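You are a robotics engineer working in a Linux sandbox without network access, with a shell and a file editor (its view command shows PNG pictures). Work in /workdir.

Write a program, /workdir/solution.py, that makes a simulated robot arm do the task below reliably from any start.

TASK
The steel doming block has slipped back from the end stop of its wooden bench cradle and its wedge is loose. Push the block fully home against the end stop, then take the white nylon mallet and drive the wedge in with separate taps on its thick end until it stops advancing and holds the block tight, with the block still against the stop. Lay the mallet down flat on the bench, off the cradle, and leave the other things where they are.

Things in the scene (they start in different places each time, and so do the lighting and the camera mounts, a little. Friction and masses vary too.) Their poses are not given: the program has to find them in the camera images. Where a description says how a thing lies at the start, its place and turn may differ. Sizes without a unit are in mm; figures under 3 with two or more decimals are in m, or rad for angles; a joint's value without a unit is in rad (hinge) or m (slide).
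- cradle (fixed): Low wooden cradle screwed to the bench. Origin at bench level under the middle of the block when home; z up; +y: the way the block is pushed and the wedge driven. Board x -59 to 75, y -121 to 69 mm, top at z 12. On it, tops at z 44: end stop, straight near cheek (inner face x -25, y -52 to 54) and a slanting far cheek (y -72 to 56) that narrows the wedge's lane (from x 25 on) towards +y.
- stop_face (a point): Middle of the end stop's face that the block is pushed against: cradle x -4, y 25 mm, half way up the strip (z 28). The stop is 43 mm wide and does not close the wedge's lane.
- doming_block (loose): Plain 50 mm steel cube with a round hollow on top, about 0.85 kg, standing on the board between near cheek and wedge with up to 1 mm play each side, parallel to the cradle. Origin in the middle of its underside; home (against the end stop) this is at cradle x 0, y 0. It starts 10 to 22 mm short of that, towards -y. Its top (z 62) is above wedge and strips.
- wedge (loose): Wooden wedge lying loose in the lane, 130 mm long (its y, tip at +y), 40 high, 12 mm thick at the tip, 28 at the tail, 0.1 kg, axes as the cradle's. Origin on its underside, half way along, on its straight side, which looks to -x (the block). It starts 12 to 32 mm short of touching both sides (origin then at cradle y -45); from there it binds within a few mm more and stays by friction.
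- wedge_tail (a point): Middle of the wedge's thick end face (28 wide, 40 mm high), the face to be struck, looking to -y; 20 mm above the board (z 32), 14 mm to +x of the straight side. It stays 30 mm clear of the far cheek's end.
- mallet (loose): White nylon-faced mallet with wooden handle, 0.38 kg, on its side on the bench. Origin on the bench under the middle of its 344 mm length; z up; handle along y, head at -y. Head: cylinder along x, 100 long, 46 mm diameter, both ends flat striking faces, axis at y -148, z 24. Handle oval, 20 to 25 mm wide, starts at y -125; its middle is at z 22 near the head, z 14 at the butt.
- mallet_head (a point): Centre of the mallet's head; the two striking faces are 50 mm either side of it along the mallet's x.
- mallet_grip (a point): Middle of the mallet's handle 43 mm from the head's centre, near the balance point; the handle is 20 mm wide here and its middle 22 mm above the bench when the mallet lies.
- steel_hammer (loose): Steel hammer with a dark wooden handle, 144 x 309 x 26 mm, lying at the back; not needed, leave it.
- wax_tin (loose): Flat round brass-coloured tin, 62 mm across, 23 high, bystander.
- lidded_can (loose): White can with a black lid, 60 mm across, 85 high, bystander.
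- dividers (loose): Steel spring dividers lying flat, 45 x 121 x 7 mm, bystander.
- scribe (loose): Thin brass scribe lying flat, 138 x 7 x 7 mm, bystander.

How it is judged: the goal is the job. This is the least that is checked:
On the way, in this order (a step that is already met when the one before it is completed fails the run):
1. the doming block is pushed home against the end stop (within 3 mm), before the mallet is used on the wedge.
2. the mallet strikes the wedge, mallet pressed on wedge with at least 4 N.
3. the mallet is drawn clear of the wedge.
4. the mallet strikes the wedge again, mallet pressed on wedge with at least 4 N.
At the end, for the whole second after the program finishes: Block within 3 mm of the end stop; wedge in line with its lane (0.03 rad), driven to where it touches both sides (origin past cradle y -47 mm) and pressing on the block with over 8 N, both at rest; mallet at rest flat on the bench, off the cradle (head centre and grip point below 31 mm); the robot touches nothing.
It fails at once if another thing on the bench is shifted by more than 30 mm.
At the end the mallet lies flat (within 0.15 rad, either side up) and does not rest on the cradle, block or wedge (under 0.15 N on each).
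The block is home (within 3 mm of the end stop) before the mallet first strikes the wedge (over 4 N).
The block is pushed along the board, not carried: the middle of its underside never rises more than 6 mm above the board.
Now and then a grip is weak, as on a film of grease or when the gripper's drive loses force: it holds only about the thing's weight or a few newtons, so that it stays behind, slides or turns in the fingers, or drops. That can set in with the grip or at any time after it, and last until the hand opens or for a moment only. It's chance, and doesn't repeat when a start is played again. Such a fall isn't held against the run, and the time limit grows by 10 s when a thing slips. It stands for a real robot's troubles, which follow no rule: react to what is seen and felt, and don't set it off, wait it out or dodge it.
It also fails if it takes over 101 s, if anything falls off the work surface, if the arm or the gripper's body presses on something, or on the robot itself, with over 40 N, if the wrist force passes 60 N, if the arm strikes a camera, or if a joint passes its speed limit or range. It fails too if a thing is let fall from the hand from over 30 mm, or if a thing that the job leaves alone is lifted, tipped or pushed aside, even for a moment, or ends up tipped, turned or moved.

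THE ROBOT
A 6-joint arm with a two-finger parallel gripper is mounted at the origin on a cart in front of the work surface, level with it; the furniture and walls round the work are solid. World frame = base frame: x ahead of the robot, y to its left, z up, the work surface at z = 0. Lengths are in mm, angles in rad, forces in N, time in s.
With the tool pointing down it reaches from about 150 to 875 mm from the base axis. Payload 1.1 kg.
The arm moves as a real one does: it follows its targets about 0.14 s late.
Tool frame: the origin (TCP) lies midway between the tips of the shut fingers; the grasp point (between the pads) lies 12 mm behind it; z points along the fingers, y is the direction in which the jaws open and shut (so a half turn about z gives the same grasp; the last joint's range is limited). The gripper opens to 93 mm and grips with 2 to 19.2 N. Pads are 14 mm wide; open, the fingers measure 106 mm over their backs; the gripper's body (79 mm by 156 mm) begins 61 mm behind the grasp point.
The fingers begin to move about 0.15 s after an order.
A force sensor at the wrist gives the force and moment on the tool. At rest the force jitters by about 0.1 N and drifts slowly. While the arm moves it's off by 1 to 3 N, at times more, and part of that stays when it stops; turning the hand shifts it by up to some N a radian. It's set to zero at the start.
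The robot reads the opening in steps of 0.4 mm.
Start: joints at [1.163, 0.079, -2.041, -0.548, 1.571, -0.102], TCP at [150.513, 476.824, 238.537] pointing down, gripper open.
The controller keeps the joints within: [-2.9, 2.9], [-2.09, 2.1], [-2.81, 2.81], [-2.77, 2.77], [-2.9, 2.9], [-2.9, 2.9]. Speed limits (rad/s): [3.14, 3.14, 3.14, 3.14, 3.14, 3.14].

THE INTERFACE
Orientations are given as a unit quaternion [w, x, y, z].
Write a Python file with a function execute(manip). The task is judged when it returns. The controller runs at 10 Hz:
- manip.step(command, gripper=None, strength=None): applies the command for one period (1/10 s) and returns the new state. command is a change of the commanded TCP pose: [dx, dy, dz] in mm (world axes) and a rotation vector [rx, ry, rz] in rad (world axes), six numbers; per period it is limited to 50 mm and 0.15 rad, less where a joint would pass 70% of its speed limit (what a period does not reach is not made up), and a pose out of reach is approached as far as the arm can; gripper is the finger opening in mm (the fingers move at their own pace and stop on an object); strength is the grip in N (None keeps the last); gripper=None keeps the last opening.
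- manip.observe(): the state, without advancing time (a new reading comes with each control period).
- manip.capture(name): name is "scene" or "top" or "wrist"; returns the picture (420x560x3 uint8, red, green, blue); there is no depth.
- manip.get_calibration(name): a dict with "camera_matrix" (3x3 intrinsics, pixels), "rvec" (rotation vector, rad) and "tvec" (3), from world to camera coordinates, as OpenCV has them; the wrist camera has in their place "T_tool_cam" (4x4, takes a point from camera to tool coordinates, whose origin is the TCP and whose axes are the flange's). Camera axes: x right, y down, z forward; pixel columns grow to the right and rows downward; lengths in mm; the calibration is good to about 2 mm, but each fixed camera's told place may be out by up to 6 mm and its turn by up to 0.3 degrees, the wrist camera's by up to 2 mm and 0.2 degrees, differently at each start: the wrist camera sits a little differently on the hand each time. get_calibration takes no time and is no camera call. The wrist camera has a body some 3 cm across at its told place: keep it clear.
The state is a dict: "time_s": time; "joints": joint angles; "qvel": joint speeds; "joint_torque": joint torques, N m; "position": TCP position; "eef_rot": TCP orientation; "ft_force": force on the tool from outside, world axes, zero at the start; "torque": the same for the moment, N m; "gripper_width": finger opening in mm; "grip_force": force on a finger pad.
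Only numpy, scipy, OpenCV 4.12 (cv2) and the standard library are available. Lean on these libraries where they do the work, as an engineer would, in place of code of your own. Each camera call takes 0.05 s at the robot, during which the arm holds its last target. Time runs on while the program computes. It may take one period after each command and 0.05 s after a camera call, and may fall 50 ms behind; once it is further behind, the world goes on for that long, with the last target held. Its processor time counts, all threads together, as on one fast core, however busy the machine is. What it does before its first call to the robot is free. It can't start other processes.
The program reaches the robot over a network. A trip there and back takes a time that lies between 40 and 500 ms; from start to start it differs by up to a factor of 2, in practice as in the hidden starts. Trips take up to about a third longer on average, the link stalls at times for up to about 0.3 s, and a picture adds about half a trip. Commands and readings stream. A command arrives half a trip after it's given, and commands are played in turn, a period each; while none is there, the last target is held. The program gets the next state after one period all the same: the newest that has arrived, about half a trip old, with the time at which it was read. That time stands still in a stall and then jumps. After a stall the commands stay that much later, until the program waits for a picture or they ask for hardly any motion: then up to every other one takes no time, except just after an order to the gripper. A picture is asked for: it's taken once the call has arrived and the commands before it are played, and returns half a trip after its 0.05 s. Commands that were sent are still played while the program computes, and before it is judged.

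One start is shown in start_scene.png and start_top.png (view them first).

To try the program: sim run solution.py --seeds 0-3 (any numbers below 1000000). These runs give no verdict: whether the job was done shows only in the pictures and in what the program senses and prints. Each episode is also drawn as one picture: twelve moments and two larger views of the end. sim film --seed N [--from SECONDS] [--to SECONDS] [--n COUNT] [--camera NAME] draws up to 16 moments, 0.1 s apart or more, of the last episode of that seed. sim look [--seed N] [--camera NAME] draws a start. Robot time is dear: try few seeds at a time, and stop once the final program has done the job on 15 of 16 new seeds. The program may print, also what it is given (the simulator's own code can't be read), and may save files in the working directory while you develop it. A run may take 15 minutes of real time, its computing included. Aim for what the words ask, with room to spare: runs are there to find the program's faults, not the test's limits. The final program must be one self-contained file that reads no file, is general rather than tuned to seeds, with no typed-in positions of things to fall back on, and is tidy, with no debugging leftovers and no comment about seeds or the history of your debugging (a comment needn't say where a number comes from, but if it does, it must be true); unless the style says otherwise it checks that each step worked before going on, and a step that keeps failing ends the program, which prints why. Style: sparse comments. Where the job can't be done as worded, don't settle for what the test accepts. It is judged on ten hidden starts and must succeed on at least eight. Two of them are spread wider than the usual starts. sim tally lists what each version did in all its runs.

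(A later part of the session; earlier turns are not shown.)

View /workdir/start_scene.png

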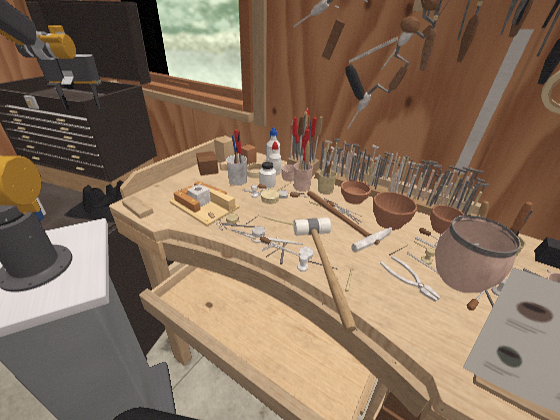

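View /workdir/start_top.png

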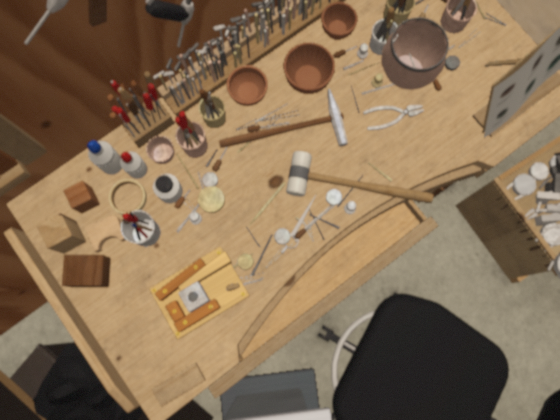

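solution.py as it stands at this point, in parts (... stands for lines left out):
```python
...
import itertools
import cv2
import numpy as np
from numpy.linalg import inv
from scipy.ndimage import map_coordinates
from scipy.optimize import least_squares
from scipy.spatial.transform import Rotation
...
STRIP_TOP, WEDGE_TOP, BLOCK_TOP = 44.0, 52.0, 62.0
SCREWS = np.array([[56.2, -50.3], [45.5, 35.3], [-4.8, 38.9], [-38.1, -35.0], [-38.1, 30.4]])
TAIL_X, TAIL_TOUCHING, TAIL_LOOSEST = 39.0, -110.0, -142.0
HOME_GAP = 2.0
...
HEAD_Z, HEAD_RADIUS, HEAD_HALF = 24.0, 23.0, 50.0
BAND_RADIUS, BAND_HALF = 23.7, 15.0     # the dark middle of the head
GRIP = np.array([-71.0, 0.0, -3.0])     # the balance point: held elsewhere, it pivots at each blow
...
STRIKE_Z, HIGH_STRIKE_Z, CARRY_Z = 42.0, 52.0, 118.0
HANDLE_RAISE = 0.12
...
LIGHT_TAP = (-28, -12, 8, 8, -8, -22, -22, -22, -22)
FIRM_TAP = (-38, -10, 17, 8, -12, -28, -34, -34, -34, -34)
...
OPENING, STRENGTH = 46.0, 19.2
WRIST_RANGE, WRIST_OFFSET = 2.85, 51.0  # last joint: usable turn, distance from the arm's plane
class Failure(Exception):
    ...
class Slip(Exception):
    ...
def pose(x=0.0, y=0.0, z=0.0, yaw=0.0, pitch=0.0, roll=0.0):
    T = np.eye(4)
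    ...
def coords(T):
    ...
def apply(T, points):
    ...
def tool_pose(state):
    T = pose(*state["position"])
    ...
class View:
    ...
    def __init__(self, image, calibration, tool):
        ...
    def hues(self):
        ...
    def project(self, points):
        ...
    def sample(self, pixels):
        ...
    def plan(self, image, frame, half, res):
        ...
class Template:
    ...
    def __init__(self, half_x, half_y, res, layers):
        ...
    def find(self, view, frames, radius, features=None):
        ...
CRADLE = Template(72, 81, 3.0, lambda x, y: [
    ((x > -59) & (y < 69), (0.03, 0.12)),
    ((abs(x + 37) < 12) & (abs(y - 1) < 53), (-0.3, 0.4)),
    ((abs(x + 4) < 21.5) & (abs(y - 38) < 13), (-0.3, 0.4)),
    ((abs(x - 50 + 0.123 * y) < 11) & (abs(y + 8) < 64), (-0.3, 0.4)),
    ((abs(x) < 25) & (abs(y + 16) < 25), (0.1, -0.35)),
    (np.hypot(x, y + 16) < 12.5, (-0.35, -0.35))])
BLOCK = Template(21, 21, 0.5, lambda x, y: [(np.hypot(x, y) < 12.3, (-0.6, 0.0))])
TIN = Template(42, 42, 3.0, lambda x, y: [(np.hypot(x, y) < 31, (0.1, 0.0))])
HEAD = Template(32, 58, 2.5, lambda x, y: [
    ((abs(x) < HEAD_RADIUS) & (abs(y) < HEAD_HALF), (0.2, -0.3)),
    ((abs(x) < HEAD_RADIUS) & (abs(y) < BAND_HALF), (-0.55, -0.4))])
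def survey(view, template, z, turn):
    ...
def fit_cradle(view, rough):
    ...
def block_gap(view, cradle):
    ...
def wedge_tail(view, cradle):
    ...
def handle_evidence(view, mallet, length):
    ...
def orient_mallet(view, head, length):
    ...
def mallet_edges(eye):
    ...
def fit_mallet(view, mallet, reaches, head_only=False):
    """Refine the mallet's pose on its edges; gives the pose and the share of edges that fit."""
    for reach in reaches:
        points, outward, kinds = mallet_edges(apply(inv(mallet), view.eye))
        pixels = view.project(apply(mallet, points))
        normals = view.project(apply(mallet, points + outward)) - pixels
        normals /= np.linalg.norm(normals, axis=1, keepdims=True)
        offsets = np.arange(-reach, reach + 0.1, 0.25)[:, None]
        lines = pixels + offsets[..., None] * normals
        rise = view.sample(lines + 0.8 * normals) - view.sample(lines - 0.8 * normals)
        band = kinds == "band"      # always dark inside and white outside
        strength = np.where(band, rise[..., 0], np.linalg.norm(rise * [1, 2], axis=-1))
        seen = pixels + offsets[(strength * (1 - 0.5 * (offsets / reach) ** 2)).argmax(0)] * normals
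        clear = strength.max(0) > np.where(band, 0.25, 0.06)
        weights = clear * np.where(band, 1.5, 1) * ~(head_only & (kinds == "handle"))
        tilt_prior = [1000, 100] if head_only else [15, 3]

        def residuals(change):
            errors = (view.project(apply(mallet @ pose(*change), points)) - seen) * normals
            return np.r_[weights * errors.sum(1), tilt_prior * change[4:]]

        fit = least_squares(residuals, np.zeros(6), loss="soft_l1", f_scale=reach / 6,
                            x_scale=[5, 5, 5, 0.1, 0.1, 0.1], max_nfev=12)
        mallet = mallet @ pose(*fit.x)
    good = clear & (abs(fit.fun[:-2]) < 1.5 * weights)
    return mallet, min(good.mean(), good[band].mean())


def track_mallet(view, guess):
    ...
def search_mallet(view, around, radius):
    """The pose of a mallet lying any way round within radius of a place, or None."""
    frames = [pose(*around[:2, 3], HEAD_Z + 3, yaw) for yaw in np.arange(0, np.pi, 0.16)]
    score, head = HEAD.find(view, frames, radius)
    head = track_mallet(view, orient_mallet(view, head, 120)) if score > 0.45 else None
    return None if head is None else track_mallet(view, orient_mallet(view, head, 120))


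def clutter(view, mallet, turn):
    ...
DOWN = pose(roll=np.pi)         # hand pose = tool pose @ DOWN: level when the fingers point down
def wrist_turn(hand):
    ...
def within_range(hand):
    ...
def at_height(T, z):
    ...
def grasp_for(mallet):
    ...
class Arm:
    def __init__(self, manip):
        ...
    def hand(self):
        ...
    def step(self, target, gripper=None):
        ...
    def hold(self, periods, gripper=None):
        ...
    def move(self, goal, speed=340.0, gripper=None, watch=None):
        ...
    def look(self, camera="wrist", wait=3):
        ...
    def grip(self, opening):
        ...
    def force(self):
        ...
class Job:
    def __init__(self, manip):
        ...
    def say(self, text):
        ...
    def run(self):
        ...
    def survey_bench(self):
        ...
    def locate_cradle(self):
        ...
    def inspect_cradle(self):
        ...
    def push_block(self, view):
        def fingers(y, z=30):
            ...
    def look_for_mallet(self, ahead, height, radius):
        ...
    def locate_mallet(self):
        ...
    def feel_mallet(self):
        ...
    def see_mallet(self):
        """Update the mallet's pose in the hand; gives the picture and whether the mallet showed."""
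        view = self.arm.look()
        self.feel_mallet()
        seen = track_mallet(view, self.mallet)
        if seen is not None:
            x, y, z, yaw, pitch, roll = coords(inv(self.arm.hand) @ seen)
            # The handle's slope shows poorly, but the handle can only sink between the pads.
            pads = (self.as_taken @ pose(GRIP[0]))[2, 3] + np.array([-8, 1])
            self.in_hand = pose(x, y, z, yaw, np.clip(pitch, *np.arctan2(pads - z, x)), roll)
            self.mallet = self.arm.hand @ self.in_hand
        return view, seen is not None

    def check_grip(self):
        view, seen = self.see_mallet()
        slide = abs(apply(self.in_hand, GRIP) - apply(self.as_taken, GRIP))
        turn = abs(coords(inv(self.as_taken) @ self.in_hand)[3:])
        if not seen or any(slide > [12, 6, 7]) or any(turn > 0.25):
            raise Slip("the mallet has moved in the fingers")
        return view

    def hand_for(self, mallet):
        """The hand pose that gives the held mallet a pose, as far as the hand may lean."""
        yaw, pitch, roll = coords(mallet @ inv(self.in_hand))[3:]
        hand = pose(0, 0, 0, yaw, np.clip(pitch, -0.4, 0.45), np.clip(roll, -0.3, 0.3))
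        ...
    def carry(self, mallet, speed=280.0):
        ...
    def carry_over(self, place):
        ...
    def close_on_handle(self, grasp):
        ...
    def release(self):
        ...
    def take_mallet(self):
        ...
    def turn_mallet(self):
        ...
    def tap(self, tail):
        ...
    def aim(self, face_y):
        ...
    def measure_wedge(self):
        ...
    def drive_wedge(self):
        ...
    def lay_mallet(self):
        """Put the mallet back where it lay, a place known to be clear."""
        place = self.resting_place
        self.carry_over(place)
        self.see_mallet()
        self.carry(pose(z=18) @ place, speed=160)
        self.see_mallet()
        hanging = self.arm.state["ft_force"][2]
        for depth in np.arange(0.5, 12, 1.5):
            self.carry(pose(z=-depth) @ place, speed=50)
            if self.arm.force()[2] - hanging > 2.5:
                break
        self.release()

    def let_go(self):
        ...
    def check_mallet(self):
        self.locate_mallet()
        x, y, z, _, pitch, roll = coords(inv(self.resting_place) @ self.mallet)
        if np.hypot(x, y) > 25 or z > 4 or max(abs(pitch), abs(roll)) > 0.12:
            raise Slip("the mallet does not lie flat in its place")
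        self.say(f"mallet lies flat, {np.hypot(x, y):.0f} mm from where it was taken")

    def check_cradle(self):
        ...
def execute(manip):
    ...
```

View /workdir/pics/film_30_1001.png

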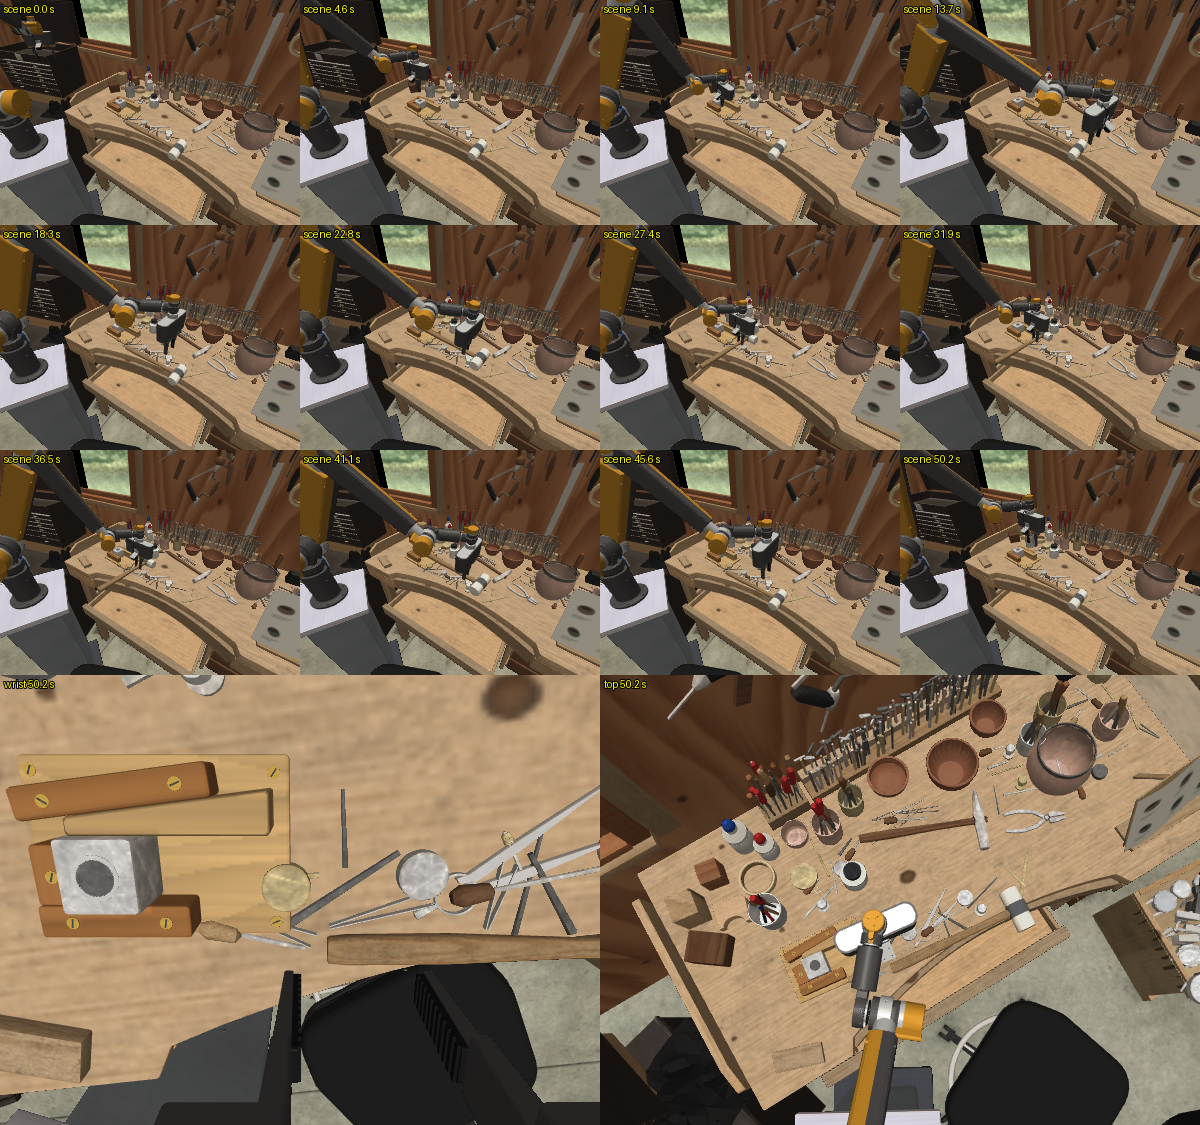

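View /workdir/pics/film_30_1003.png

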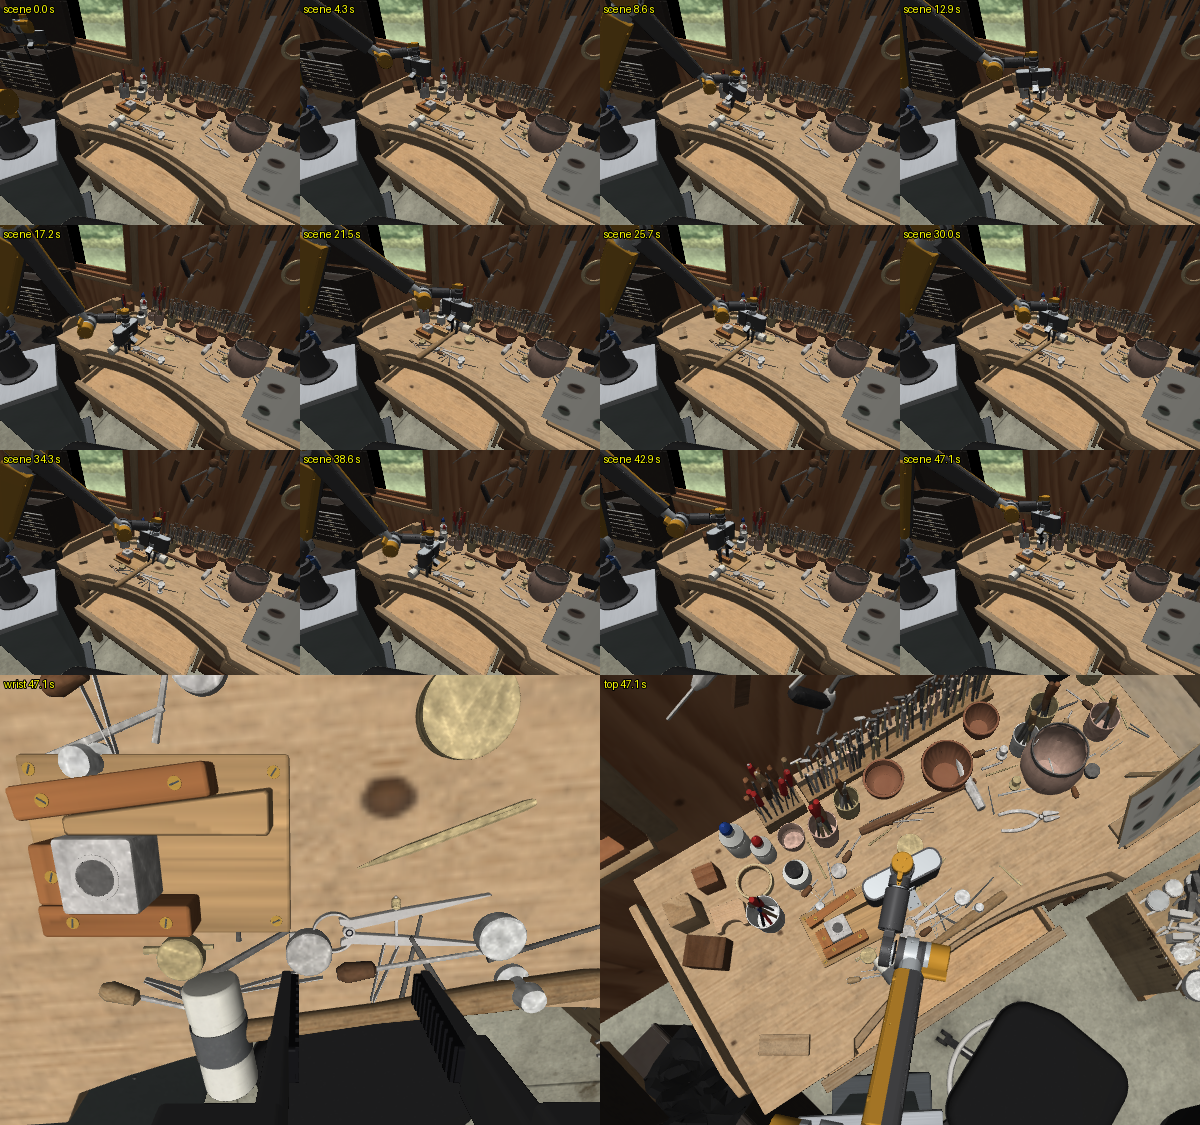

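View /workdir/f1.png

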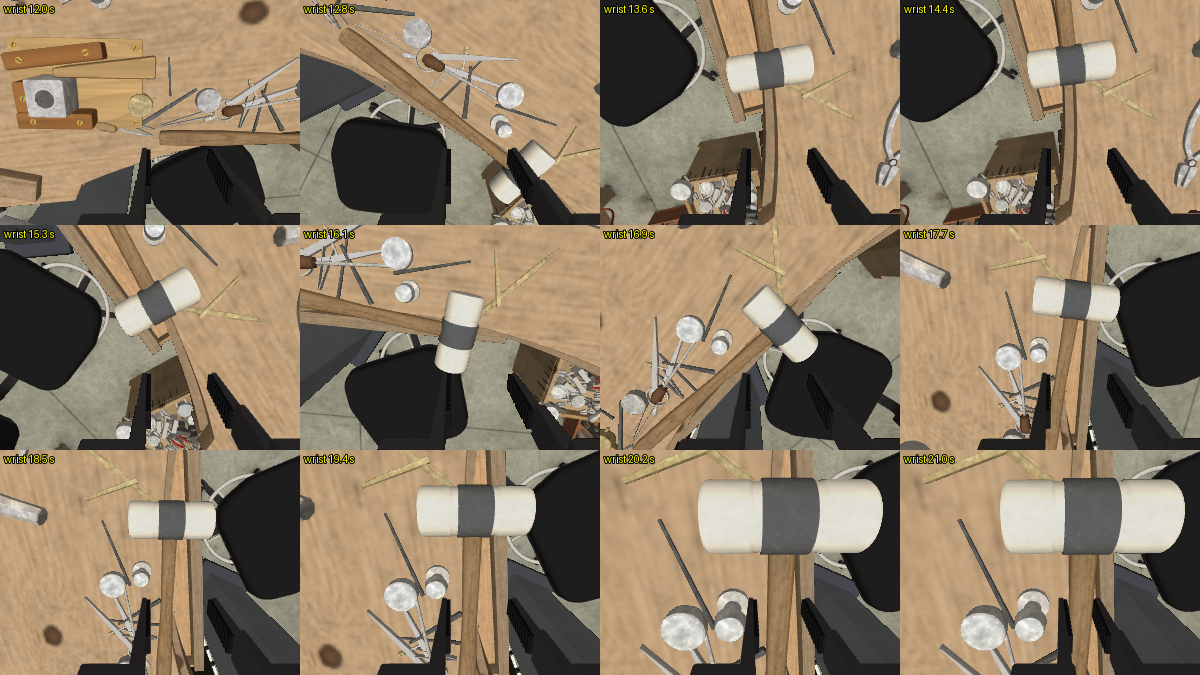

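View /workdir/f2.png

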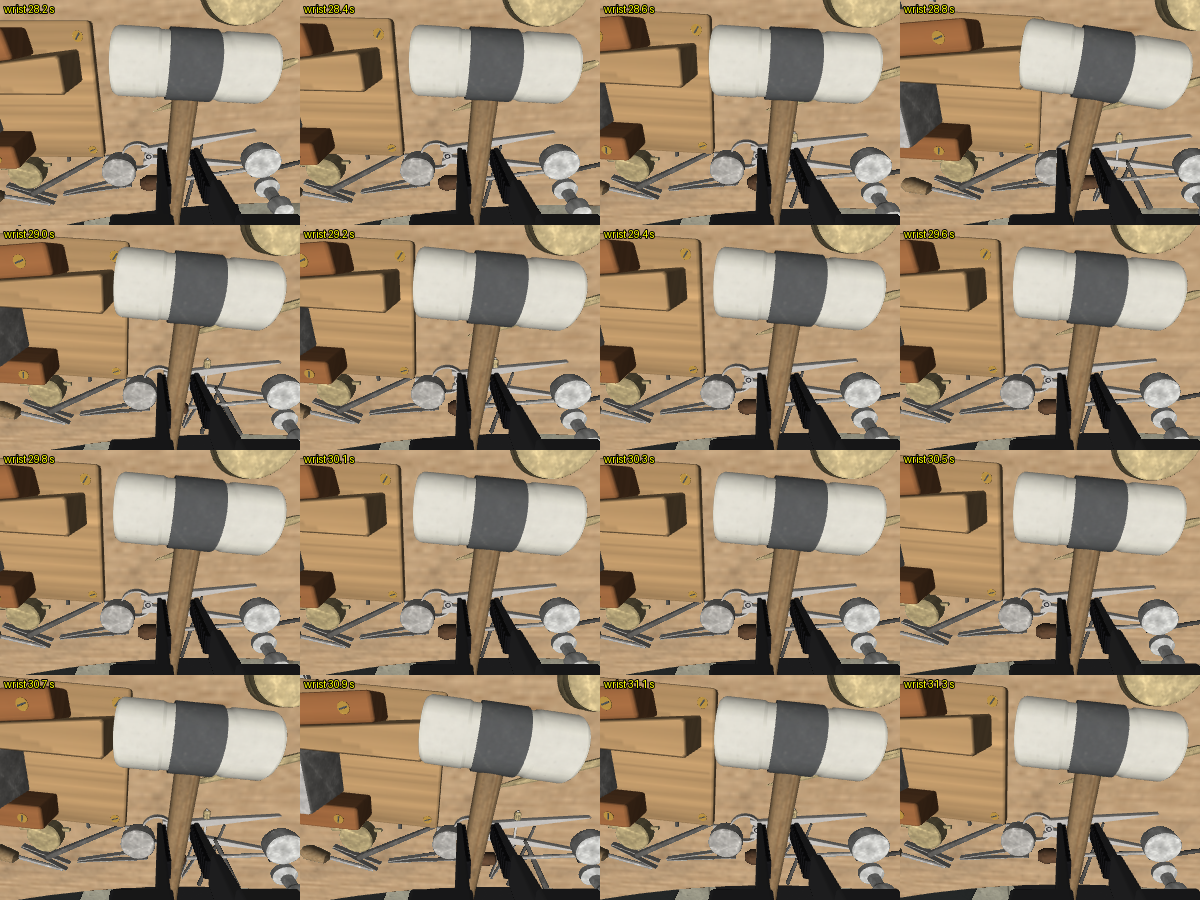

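```bash
cd /workdir; sim run solution.py --seeds 1008-1015 | grep -v 'tap of [0-3] N moved the wedge [4-9]' | grep -v drawn; cat solution.py dev.py pull.py > probe.py; sim run probe.py --seeds 1003 | grep -E 'tap|PUSH|seed'; sim tally | tail -3; ls pics | tail -12
```

```text
seed 1008: ran (44.41 s, 0.96 s of it while the program computed)
  peaks (forces smoothed over 0.04 s; joint_speed as a share of its limit): {'wrist_N': 13.26, 'joint_speed': 0.46}
  printed:
     10.7 s  block home, gap -1.0 mm
     16.2 s  mallet in hand
     27.1 s  tap of 7 N moved the wedge 1.1 mm
     28.9 s  tap of 10 N moved the wedge 0.0 mm
     30.7 s  tap of 13 N moved the wedge 0.2 mm
     32.6 s  tap of 13 N moved the wedge -0.1 mm
     32.6 s  wedge tight, 2.0 mm past touching
     40.8 s  mallet lies flat, 2 mm from where it was taken
     43.0 s  done: block gap -1.0 mm, wedge 1.5 mm past touching
seed 1009: ran (45.35 s, 1.07 s of it while the program computed)
  peaks (forces smoothed over 0.04 s; joint_speed as a share of its limit): {'wrist_N': 19.02, 'joint_speed': 0.5}
  printed:
      9.7 s  block home, gap -0.0 mm
     15.3 s  mallet in hand
     27.9 s  tap of 10 N moved the wedge 2.6 mm
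     29.5 s  tap of 13 N moved the wedge 0.0 mm
     31.2 s  tap of 13 N moved the wedge 0.1 mm
     32.9 s  tap of 15 N moved the wedge 0.0 mm
     32.9 s  wedge tight, 1.9 mm past touching
     41.5 s  mallet lies flat, 2 mm from where it was taken
     44.0 s  done: block gap -0.5 mm, wedge 1.9 mm past touching
seed 1010: ran (50.53 s, 1.01 s of it while the program computed)
  peaks (forces smoothed over 0.04 s; joint_speed as a share of its limit): {'wrist_N': 12.08, 'joint_speed': 0.4}
  printed:
     10.5 s  block home, gap 0.5 mm
     18.1 s  mallet in hand
     29.3 s  tap of 10 N moved the wedge 2.7 mm
     30.9 s  tap of 13 N moved the wedge 0.1 mm
     32.6 s  tap of 13 N moved the wedge 0.1 mm
     34.4 s  tap of 14 N moved the wedge 0.0 mm
     34.4 s  wedge tight, 1.8 mm past touching
     44.6 s  mallet lies flat, 1 mm from where it was taken
     49.1 s  done: block gap 0.0 mm, wedge 2.0 mm past touching
seed 1011: ran (44.93 s, 0.98 s of it while the program computed)
  peaks (forces smoothed over 0.04 s; joint_speed as a share of its limit): {'wrist_N': 13.05, 'joint_speed': 0.49}
  printed:
     10.4 s  block home, gap -0.0 mm
     16.1 s  mallet in hand
     27.3 s  tap of 8 N moved the wedge 2.2 mm
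     29.0 s  tap of 9 N moved the wedge 0.0 mm
     30.8 s  tap of 11 N moved the wedge -0.0 mm
     32.6 s  tap of 11 N moved the wedge 0.1 mm
     32.6 s  wedge tight, 2.4 mm past touching
     41.0 s  mallet lies flat, 2 mm from where it was taken
     43.5 s  done: block gap -0.5 mm, wedge 2.0 mm past touching
seed 1012: ran (46.85 s, 1.78 s of it while the program computed)
  peaks (forces smoothed over 0.04 s; joint_speed as a share of its limit): {'wrist_N': 15.76, 'joint_speed': 0.25}
  printed:
     10.1 s  block home, gap -0.5 mm
     16.1 s  mallet in hand
     19.2 s  the mallet has moved in the fingers; taking it again
     29.9 s  the fingers did not close on the handle; taking it again
     34.5 s  the fingers did not close on the handle; taking it again
     39.1 s  the fingers did not close on the handle; taking it again
     43.7 s  the fingers did not close on the handle; taking it again
    Stopped: the mallet keeps slipping
seed 1013: ran (47.08 s, 1.07 s of it while the program computed)
  peaks (forces smoothed over 0.04 s; joint_speed as a share of its limit): {'wrist_N': 11.65, 'joint_speed': 0.42}
  printed:
     11.3 s  block home, gap -0.5 mm
     17.2 s  mallet in hand
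     30.6 s  tap of 8 N moved the wedge 0.1 mm
     32.5 s  tap of 11 N moved the wedge 0.1 mm
     34.5 s  tap of 12 N moved the wedge 0.0 mm
     34.5 s  wedge tight, 2.7 mm past touching
     43.2 s  mallet lies flat, 2 mm from where it was taken
     45.6 s  done: block gap -0.5 mm, wedge 2.1 mm past touching
seed 1014: ran (47.48 s, 1.02 s of it while the program computed)
  peaks (forces smoothed over 0.04 s; joint_speed as a share of its limit): {'wrist_N': 10.88, 'joint_speed': 0.33}
  printed:
      9.9 s  block home, gap -1.0 mm
     16.6 s  mallet in hand
     29.9 s  tap of 7 N moved the wedge 0.2 mm
     31.7 s  tap of 11 N moved the wedge 0.0 mm
     33.4 s  tap of 13 N moved the wedge 0.1 mm
     33.4 s  wedge tight, 2.2 mm past touching
     42.6 s  mallet lies flat, 2 mm from where it was taken
     46.1 s  done: block gap -1.0 mm, wedge 1.9 mm past touching
seed 1015: ran (48.31 s, 1.18 s of it while the program computed)
  peaks (forces smoothed over 0.04 s; joint_speed as a share of its limit): {'wrist_N': 13.21, 'joint_speed': 0.38}
  printed:
     11.4 s  block home, gap -0.5 mm
     18.2 s  mallet in hand
     30.3 s  tap of 7 N moved the wedge 0.1 mm
     32.1 s  tap of 11 N moved the wedge 0.1 mm
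     33.8 s  tap of 12 N moved the wedge -0.0 mm
     33.8 s  wedge tight, 2.1 mm past touching
     43.3 s  mallet lies flat, 1 mm from where it was taken
     46.9 s  done: block gap -1.0 mm, wedge 1.9 mm past touching
8 run
seed 1003: ran (56.29 s, 1.16 s of it while the program computed)
     24.4 s  tap of 1 N moved the wedge 8.2 mm
     26.1 s  tap of 2 N moved the wedge 5.1 mm
     27.9 s  tap of 7 N moved the wedge 0.2 mm
     30.0 s  tap of 2 N moved the wedge 0.1 mm
     31.9 s  tap of 7 N moved the wedge 0.0 mm
     33.7 s  tap of 9 N moved the wedge 0.1 mm
    PUSH-OUT [-12.79  24.91  16.95  27.  ] last [ 0.8  -0.17  0.59 20.63]
seed 1003 drawn, picture: /workdir/pics/film_39_1003.png
version 12, probe.py: 2 runs, on seeds 17-18; peak wrist force 14 N, highest fall 14 mm, largest shift of a thing to be left alone 1 mm
version 13, solution.py as it stands: 16 runs, on seeds 1000-1015; peak wrist force 19 N, highest fall 0 mm, largest shift of a thing to be left alone 1 mm
version 14, probe.py: 1 runs, on seeds 1003; peak wrist force 33 N, highest fall 0 mm, largest shift of a thing to be left alone 0 mm
film_3_2.png
film_4_2.png
film_5_3.png
film_7_4.png
film_7_5.png
film_8_14.png
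look_1.png
look_2.png
look_3.png
look_4.png
part_0_1001.png
part_1_1003.png
```

```bash
cd /workdir; p=$(sim film --seed 1012 --from 15.5 --to 30.5 --n 16 --camera wrist | awk '{print $NF}'); cp $p f1.png; p=$(sim film --seed 1012 --from 15.5 --to 30.5 --n 16 --camera scene | awk '{print $NF}'); cp $p f2.png
```

View /workdir/f1.png

View /workdir/f2.png

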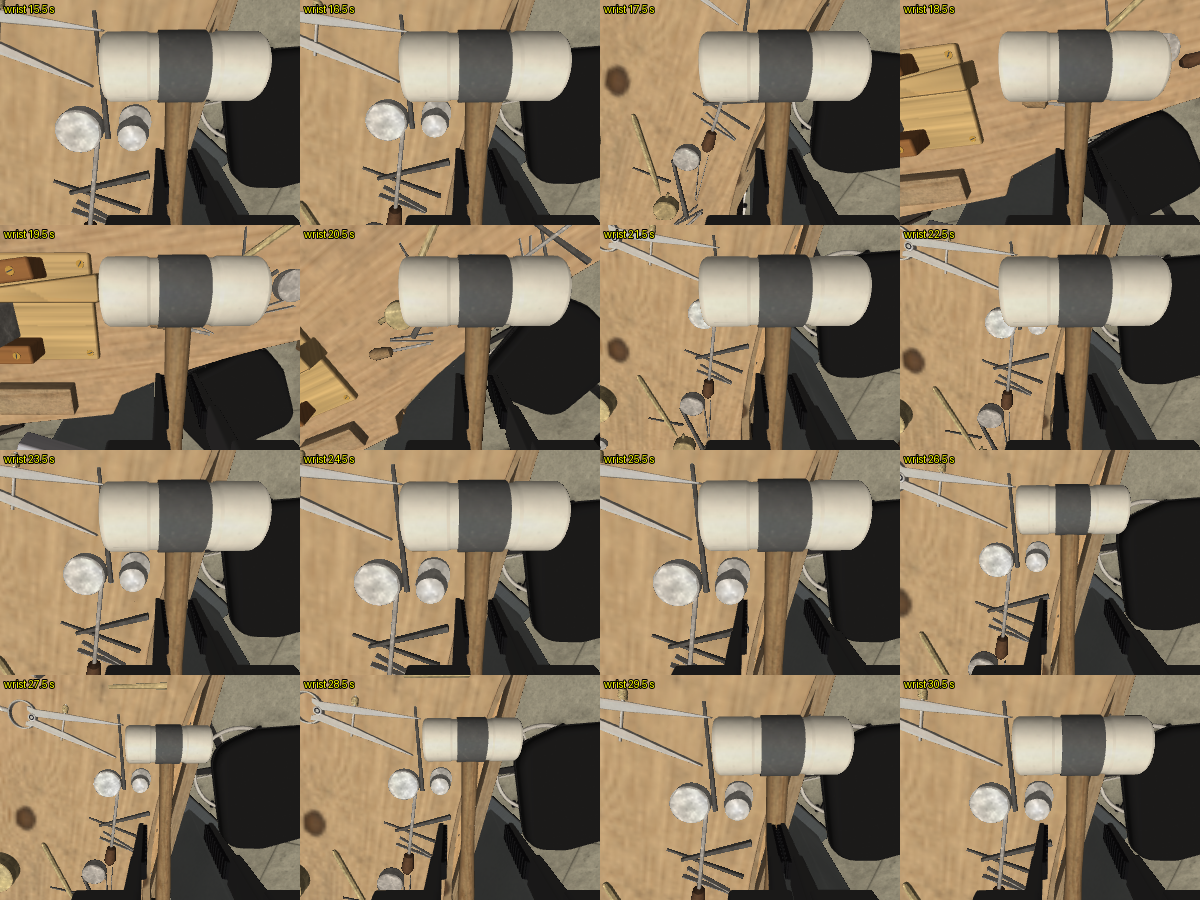

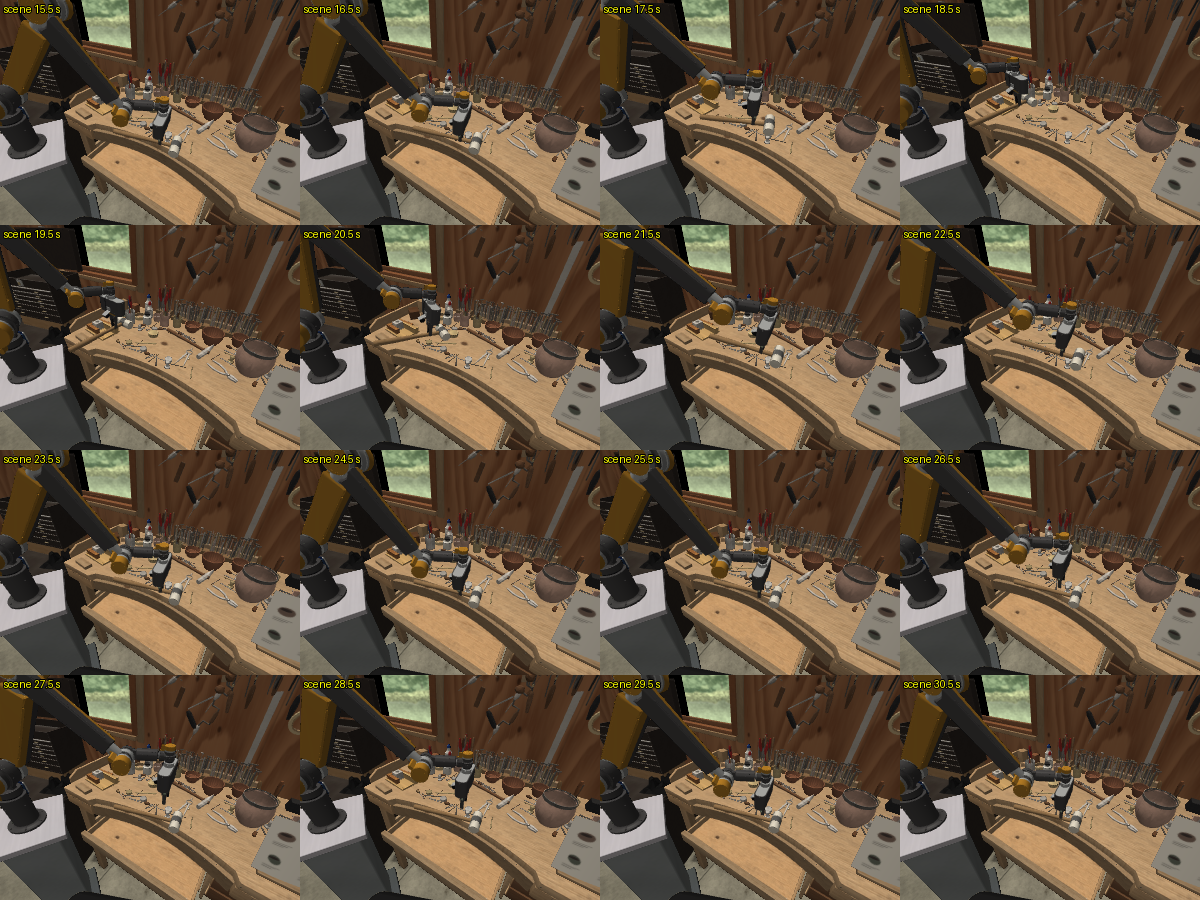

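```bash
cd /workdir; cp solution.py keep/v13.py; python3 - <<'E'
s=open('solution.py').read()
def rep(a,b):
    global s
    assert s.count(a)==1,a
    s=s.replace(a,b)
rep("        tilt_prior = [1000, 100] if head_only else [15, 3]\n","        tilt_prior = [3000, 100 if head_only else 3]    # the handle's slope shows too poorly to fit\n")
rep('''    return None if head is None else track_mallet(view, orient_mallet(view, head, 120))
''','''    mallet = None if head is None else track_mallet(view, orient_mallet(view, head, 120))
    if mallet is None:
        return None
    x, y, z, yaw, _, roll = coords(mallet)
    return pose(x, y, z, yaw, min(HEAD_Z + 3 - z, 0) / 150, roll)   # a propped-up head slopes the handle
''')
rep('''            x, y, z, yaw, pitch, roll = coords(inv(self.arm.hand) @ seen)
            # The handle's slope shows poorly, but the handle can only sink between the pads.
            pads = (self.as_taken @ pose(GRIP[0]))[2, 3] + np.array([-8, 1])
            self.in_hand = pose(x, y, z, yaw, np.clip(pitch, *np.arctan2(pads - z, x)), roll)
''','''            x, y, z, yaw, _, roll = coords(inv(self.arm.hand) @ seen)
            pivot_z = (self.as_taken @ pose(GRIP[0]))[2, 3]
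            self.in_hand = pose(x, y, z, yaw, np.arctan2(pivot_z - z, x), roll)
''')
rep('''        if not seen or any(slide > [12, 6, 7]) or any(turn > 0.25):''','''        sunk = (self.as_taken - self.in_hand)[2, 3]
        if not seen or any(slide[:2] > [12, 6]) or any(turn > 0.25) or sunk > 8:''')
rep('''        self.see_mallet()
        self.carry(pose(z=18) @ place, speed=160)
        self.see_mallet()
        hanging = self.arm.state["ft_force"][2]
        for depth in np.arange(0.5, 12, 1.5):
            self.carry(pose(z=-depth) @ place, speed=50)
            if self.arm.force()[2] - hanging > 2.5:
                break
        self.release()
''','''        self.see_mallet()
        self.carry(pose(z=20) @ place, speed=160)
        self.see_mallet()
        hanging = self.arm.state["ft_force"][2]
        for height in (9, 3, *np.arange(0, -20, -2)):
            self.carry(pose(z=height) @ place, speed=50)
            self.see_mallet()
            if self.arm.state["ft_force"][2] - hanging > 2.5:
                break
        self.release()
''')
rep('''        x, y, z, _, pitch, roll = coords(inv(self.resting_place) @ self.mallet)
        if np.hypot(x, y) > 25 or z > 4 or max(abs(pitch), abs(roll)) > 0.12:''','''        x, y, z, yaw, _, roll = coords(inv(self.resting_place) @ self.mallet)
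        if np.hypot(x, y) > 20 or z > 3.5 or abs(yaw) > 0.25 or abs(roll) > 0.1:''')
open('solution.py','w').write(s)
E
cat solution.py dev.py > probe.py; sim run probe.py --seeds 1012; cat > t8.py <<'E'
from solution import *
import pickle,glob
np.set_printoptions(precision=2,suppress=True,linewidth=170)
for f in sorted(glob.glob('d/e*.pkl')):
    l,p=pickle.load(open(f,'rb'))
    for q in p[1:]:
        s=q[1]
        if abs(s['position'][2]-130)<3 and s['gripper_width']>40:
            T=tool_pose(s); v=View(q[0],q[2],T); M=search_mallet(v,T@DOWN@pose(60),110)
            if M is None: print(f,s['time_s'],None); continue
            print(f,'%.0f'%s['time_s'],coords(M)[2:],'rel yaw %.2f q %.2f'%(coords(inv(T@DOWN)@M)[3],fit_mallet(v,M,(3,))[1]),np.array([handle_evidence(v,M@pose(yaw=a),120)[0] for a in (0,np.pi)]))
E
python3 t8.py
```

```text
seed 1012: ran (47.78 s, 1.07 s of it while the program computed)
  peaks (forces smoothed over 0.04 s; joint_speed as a share of its limit): {'wrist_N': 15.76, 'joint_speed': 0.28}
  printed:
     10.0 s  block home, gap -0.5 mm
            held True [70.45  1.02 14.63 -0.14 -0.09 -0.51] w 19.8 gf 19.2 z 44.5
     16.1 s  mallet in hand
            held True [70.54  1.02 14.78 -0.15 -0.2  -0.51] w 19.8 gf 19.2 z 118.5
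            held True [70.47  1.01 14.77 -0.12 -0.2  -0.54] w 19.8 gf 19.2 z 42.9
            held True [70.41  0.99 14.76 -0.16 -0.19 -0.6 ] w 19.8 gf 19.2 z 42.4
     22.4 s  tap of 2 N moved the wedge 8.1 mm
            held True [70.48  1.   14.74 -0.13 -0.17 -0.54] w 19.8 gf 19.2 z 42.3
     24.0 s  tap of 1 N moved the wedge 8.4 mm
            held True [70.47  1.   14.72 -0.13 -0.16 -0.54] w 19.8 gf 19.2 z 42.4
     25.6 s  tap of 1 N moved the wedge 8.1 mm
            held True [70.7  -0.77 14.69 -1.61 -0.13 -0.87] w 20.2 gf 19.1 z 42.3
     27.4 s  tap of 7 N moved the wedge 4.0 mm
            held True [71.12 -5.01 14.71 -5.03 -0.15 -1.4 ] w 20.6 gf 18.5 z 42.3
     29.1 s  tap of 13 N moved the wedge -0.0 mm
            held True [71.43 -7.38 13.88 -6.7   0.52 -2.03] w 20.6 gf 18.1 z 41.4
     30.9 s  tap of 10 N moved the wedge -0.0 mm
            held True [71.54 -8.9  12.53 -7.92  1.59 -3.02] w 21.0 gf 17.8 z 40.9
     32.7 s  tap of 11 N moved the wedge 0.1 mm
     32.7 s  wedge tight, 2.3 mm past touching
            held True [71.47 -8.86 13.09 -8.16  1.14 -2.78] w 21.0 gf 17.8 z 119.0
            held True [71.48 -8.92 12.86 -8.13  1.33 -2.97] w 21.0 gf 17.8 z 45.4
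            held True [71.47 -8.9  12.75 -8.1   1.42 -2.92] w 21.0 gf 17.8 z 33.9
            held True [71.47 -8.86 12.85 -8.11  1.34 -2.87] w 21.0 gf 17.8 z 27.9
            held True [71.52 -8.73 12.71 -7.99  1.44 -3.13] w 21.0 gf 17.8 z 25.5
            held True [71.5  -8.87 12.04 -8.01  1.98 -4.04] w 21.0 gf 17.8 z 24.9
     43.8 s  mallet lies flat, 3 mm from where it was taken
     46.4 s  done: block gap -1.0 mm, wedge 2.2 mm past touching
    d/e40556.pkl
seed 1012 drawn, picture: /workdir/pics/film_40_1012.png
1 run
d/e14623.pkl 12 [23.83  1.12  0.   -0.01] rel yaw 0.02 q 1.00 [0.11 0.03]
d/e14623.pkl 36 [23.47  1.11  0.   -0.01] rel yaw 0.00 q 1.00 [0.1  0.01]
d/e1675.pkl 13 [25.73  1.52  0.   -0.  ] rel yaw 0.02 q 0.96 [0.17 0.03]
d/e1675.pkl 18 [25.56  1.52  0.   -0.01] rel yaw -0.00 q 1.00 [0.18 0.02]
d/e1675.pkl 36 [35.8   0.06 -0.06  0.06] rel yaw -0.01 q 0.96 [ 0.15 -0.02]
d/e1675.pkl 57 [26.19  1.52  0.   -0.01] rel yaw 0.00 q 0.97 [0.18 0.02]
d/e26538.pkl 13 [24.13 -0.93  0.   -0.01] rel yaw -0.00 q 0.97 [0.11 0.02]
d/e26538.pkl 35 [24.63 -0.93  0.   -0.  ] rel yaw 0.00 q 1.00 [0.11 0.03]
d/e29968.pkl 14 [24.87 -1.66  0.   -0.  ] rel yaw -0.02 q 1.00 [0.17 0.03]
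d/e37866.pkl 12 [24.24  1.81  0.   -0.01] rel yaw 0.02 q 0.99 [0.17 0.01]
d/e38614.pkl 13 [25.65  1.7   0.   -0.01] rel yaw 0.01 q 0.97 [0.16 0.02]
d/e38614.pkl 32 [31.73  0.04 -0.03  0.12] rel yaw -0.02 q 1.00 [0.15 0.01]
d/e38614.pkl 56 [26.1   1.7   0.   -0.01] rel yaw -0.01 q 0.99 [0.16 0.02]
d/e40556.pkl 13 [24.78 -0.82  0.   -0.02] rel yaw 0.01 q 0.95 [0.18 0.02]
d/e40556.pkl 44 [26.26 -0.82  0.    0.  ] rel yaw -0.00 q 0.93 [0.18 0.03]
d/e42442.pkl 13 [23.05  1.57  0.   -0.01] rel yaw 0.02 q 0.97 [0.18 0.03]
d/e42442.pkl 19 [23.68  1.57  0.   -0.01] rel yaw -0.00 q 0.99 [0.17 0.02]
d/e42442.pkl 48 [23.68  1.57 -0.   -0.01] rel yaw -0.01 q 1.00 [0.18 0.02]
d/e45189.pkl 14 [24.09  2.15  0.   -0.  ] rel yaw 0.02 q 0.99 [0.17 0.03]
d/e45189.pkl 43 [24.2   2.15 -0.   -0.01] rel yaw 0.00 q 1.00 [0.17 0.03]
d/e58057.pkl 16 [23.54  2.72  0.   -0.02] rel yaw -0.28 q 0.97 [ 0.17 -0.01]
d/e58057.pkl 30 [24.    3.04  0.   -0.01] rel yaw -0.00 q 1.00 [0.17 0.03]
d/e58057.pkl 60 [24.37  3.04  0.   -0.01] rel yaw -0.00 q 0.97 [0.17 0.03]
d/e61061.pkl 14 [22.17  2.1   0.   -0.01] rel yaw 0.01 q 0.95 [0.17 0.08]
d/e61061.pkl 43 [23.15  2.1   0.   -0.01] rel yaw -0.00 q 0.93 [0.17 0.09]
d/e6572.pkl 12 [24.4   1.37  0.   -0.01] rel yaw 0.01 q 1.00 [0.17 0.03]
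d/e6572.pkl 38 [24.76  1.37  0.   -0.01] rel yaw 0.00 q 1.00 [0.17 0.03]
d/e69790.pkl 14 [24.75  1.61  0.    0.  ] rel yaw 0.02 q 0.99 [0.18 0.02]
d/e69790.pkl 46 [24.86  1.61  0.   -0.  ] rel yaw 0.00 q 1.00 [0.18 0.01]
d/e77391.pkl 12 [23.23  1.55  0.   -0.  ] rel yaw 0.03 q 1.00 [0.17 0.04]
d/e77391.pkl 38 [23.49  1.54 -0.   -0.01] rel yaw 0.00 q 1.00 [0.18 0.03]
d/e90533.pkl 12 [24.55  1.73  0.   -0.01] rel yaw 0.02 q 1.00 [0.17 0.03]
d/e90533.pkl 39 [25.03  1.73  0.   -0.01] rel yaw -0.00 q 1.00 [0.16 0.03]
d/e99537.pkl 15 [25.49 -2.26  0.   -0.01] rel yaw -0.02 q 0.96 [0.17 0.04]
d/e99537.pkl 47 [26.14 -2.27  0.   -0.01] rel yaw -0.00 q 0.99 [0.17 0.02]
```

```bash
cd /workdir; (sim run solution.py --seeds 2000-2007; sim run solution.py --seeds 2008-2015; sim run solution.py --seeds 180) > final.log; grep -vE 'tap of|drawn|printed|in hand|block home' final.log; grep -c 'done:' final.log; sim tally | tail -2
```

```text
seed 2000: ran (8.69 s, 0.92 s of it while the program computed)
  peaks (forces smoothed over 0.04 s; joint_speed as a share of its limit): {'wrist_N': 0.71, 'joint_speed': 0.27}
    Stopped: the wrist camera does not find the cradle
seed 2001: ran (48.27 s, 1.07 s of it while the program computed)
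  peaks (forces smoothed over 0.04 s; joint_speed as a share of its limit): {'wrist_N': 12.84, 'joint_speed': 0.45}
     33.5 s  wedge tight, 2.5 mm past touching
     44.4 s  mallet lies flat, 1 mm from where it was taken
     46.9 s  done: block gap -1.0 mm, wedge 2.1 mm past touching
seed 2002: ran (53.26 s, 1.06 s of it while the program computed)
  peaks (forces smoothed over 0.04 s; joint_speed as a share of its limit): {'wrist_N': 15.88, 'joint_speed': 0.36}
     35.2 s  wedge tight, 1.4 mm past touching
     47.9 s  mallet lies flat, 2 mm from where it was taken
     51.8 s  done: block gap -0.5 mm, wedge 1.5 mm past touching
seed 2003: ran (50.27 s, 1.2 s of it while the program computed)
  peaks (forces smoothed over 0.04 s; joint_speed as a share of its limit): {'wrist_N': 10.93, 'joint_speed': 0.34}
     34.1 s  wedge tight, 1.6 mm past touching
     45.4 s  mallet lies flat, 2 mm from where it was taken
     48.9 s  done: block gap -0.0 mm, wedge 2.1 mm past touching
seed 2004: ran (58.2 s, 1.42 s of it while the program computed)
  peaks (forces smoothed over 0.04 s; joint_speed as a share of its limit): {'wrist_N': 12.27, 'joint_speed': 0.45}
     17.6 s  the mallet has slipped out of the fingers; taking it again
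     43.0 s  wedge tight, 1.9 mm past touching
     53.9 s  mallet lies flat, 1 mm from where it was taken
     56.8 s  done: block gap -0.0 mm, wedge 2.2 mm past touching
seed 2005: ran (44.95 s, 1.28 s of it while the program computed)
  peaks (forces smoothed over 0.04 s; joint_speed as a share of its limit): {'wrist_N': 12.53, 'joint_speed': 0.52}
     29.6 s  wedge tight, 2.1 mm past touching
     40.9 s  mallet lies flat, 1 mm from where it was taken
     43.5 s  done: block gap -0.0 mm, wedge 1.6 mm past touching
seed 2006: ran (51.16 s, 0.84 s of it while the program computed)
  peaks (forces smoothed over 0.04 s; joint_speed as a share of its limit): {'wrist_N': 14.38, 'joint_speed': 0.37}
     34.4 s  wedge tight, 2.1 mm past touching
     46.1 s  mallet lies flat, 2 mm from where it was taken
     49.8 s  done: block gap -1.0 mm, wedge 2.0 mm past touching
seed 2007: ran (47.42 s, 1.23 s of it while the program computed)
  peaks (forces smoothed over 0.04 s; joint_speed as a share of its limit): {'wrist_N': 11.81, 'joint_speed': 0.41}
     33.4 s  wedge tight, 2.4 mm past touching
     43.8 s  mallet lies flat, 3 mm from where it was taken
     46.0 s  done: block gap -0.5 mm, wedge 2.1 mm past touching
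8 run
seed 2008: ran (57.61 s, 0.98 s of it while the program computed)
  peaks (forces smoothed over 0.04 s; joint_speed as a share of its limit): {'wrist_N': 12.28, 'joint_speed': 0.4}
     37.8 s  wedge tight, 2.4 mm past touching
     51.1 s  mallet lies flat, 1 mm from where it was taken
     56.2 s  done: block gap -1.0 mm, wedge 1.9 mm past touching
seed 2009: ran (46.17 s, 1.23 s of it while the program computed)
  peaks (forces smoothed over 0.04 s; joint_speed as a share of its limit): {'wrist_N': 13.24, 'joint_speed': 0.51}
     31.9 s  wedge tight, 2.4 mm past touching
     42.5 s  mallet lies flat, 2 mm from where it was taken
     44.8 s  done: block gap -0.5 mm, wedge 2.0 mm past touching
seed 2010: ran (44.3 s, 1.05 s of it while the program computed)
  peaks (forces smoothed over 0.04 s; joint_speed as a share of its limit): {'wrist_N': 10.26, 'joint_speed': 0.45}
     30.2 s  wedge tight, 1.9 mm past touching
     40.6 s  mallet lies flat, 1 mm from where it was taken
     42.9 s  done: block gap -0.5 mm, wedge 1.9 mm past touching
seed 2011: ran (50.38 s, 1.21 s of it while the program computed)
  peaks (forces smoothed over 0.04 s; joint_speed as a share of its limit): {'wrist_N': 12.47, 'joint_speed': 0.34}
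     34.2 s  wedge tight, 1.6 mm past touching
     45.6 s  mallet lies flat, 1 mm from where it was taken
     49.0 s  done: block gap -0.0 mm, wedge 1.7 mm past touching
seed 2012: ran (46.56 s, 1.15 s of it while the program computed)
  peaks (forces smoothed over 0.04 s; joint_speed as a share of its limit): {'wrist_N': 13.7, 'joint_speed': 0.3}
     31.8 s  wedge tight, 2.2 mm past touching
     42.8 s  mallet lies flat, 3 mm from where it was taken
     45.1 s  done: block gap -1.5 mm, wedge 2.1 mm past touching
seed 2013: ran (43.36 s, 1.12 s of it while the program computed)
  peaks (forces smoothed over 0.04 s; joint_speed as a share of its limit): {'wrist_N': 11.22, 'joint_speed': 0.47}
     29.9 s  wedge tight, 2.5 mm past touching
     39.9 s  mallet lies flat, 2 mm from where it was taken
     42.0 s  done: block gap 0.0 mm, wedge 2.0 mm past touching
seed 2014: ran (43.91 s, 1.0 s of it while the program computed)
  peaks (forces smoothed over 0.04 s; joint_speed as a share of its limit): {'wrist_N': 11.82, 'joint_speed': 0.44}
     30.0 s  wedge tight, 1.5 mm past touching
     40.5 s  mallet lies flat, 2 mm from where it was taken
     42.5 s  done: block gap 0.5 mm, wedge 1.9 mm past touching
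seed 2015: ran (47.8 s, 1.08 s of it while the program computed)
  peaks (forces smoothed over 0.04 s; joint_speed as a share of its limit): {'wrist_N': 15.86, 'joint_speed': 0.36}
     32.0 s  wedge tight, 2.0 mm past touching
     43.4 s  mallet lies flat, 3 mm from where it was taken
     46.4 s  done: block gap -1.0 mm, wedge 1.9 mm past touching
8 run
seed 180: ran (66.19 s, 1.32 s of it while the program computed)
  peaks (forces smoothed over 0.04 s; joint_speed as a share of its limit): {'wrist_N': 11.83, 'joint_speed': 0.45}
     13.9 s  turning the mallet by -0.30 rad to reach it
     49.2 s  wedge tight, 2.2 mm past touching
     61.2 s  mallet lies flat, 10 mm from where it was taken
     64.8 s  done: block gap -0.5 mm, wedge 1.8 mm past touching
1 run
16
version 15, probe.py: 1 runs, on seeds 1012; peak wrist force 16 N, highest fall 0 mm, largest shift of a thing to be left alone 0 mm
version 16, solution.py as it stands: 17 runs, on seeds 180,2000-2015; peak wrist force 16 N, highest fall 0 mm, largest shift of a thing to be left alone 2 mm
```

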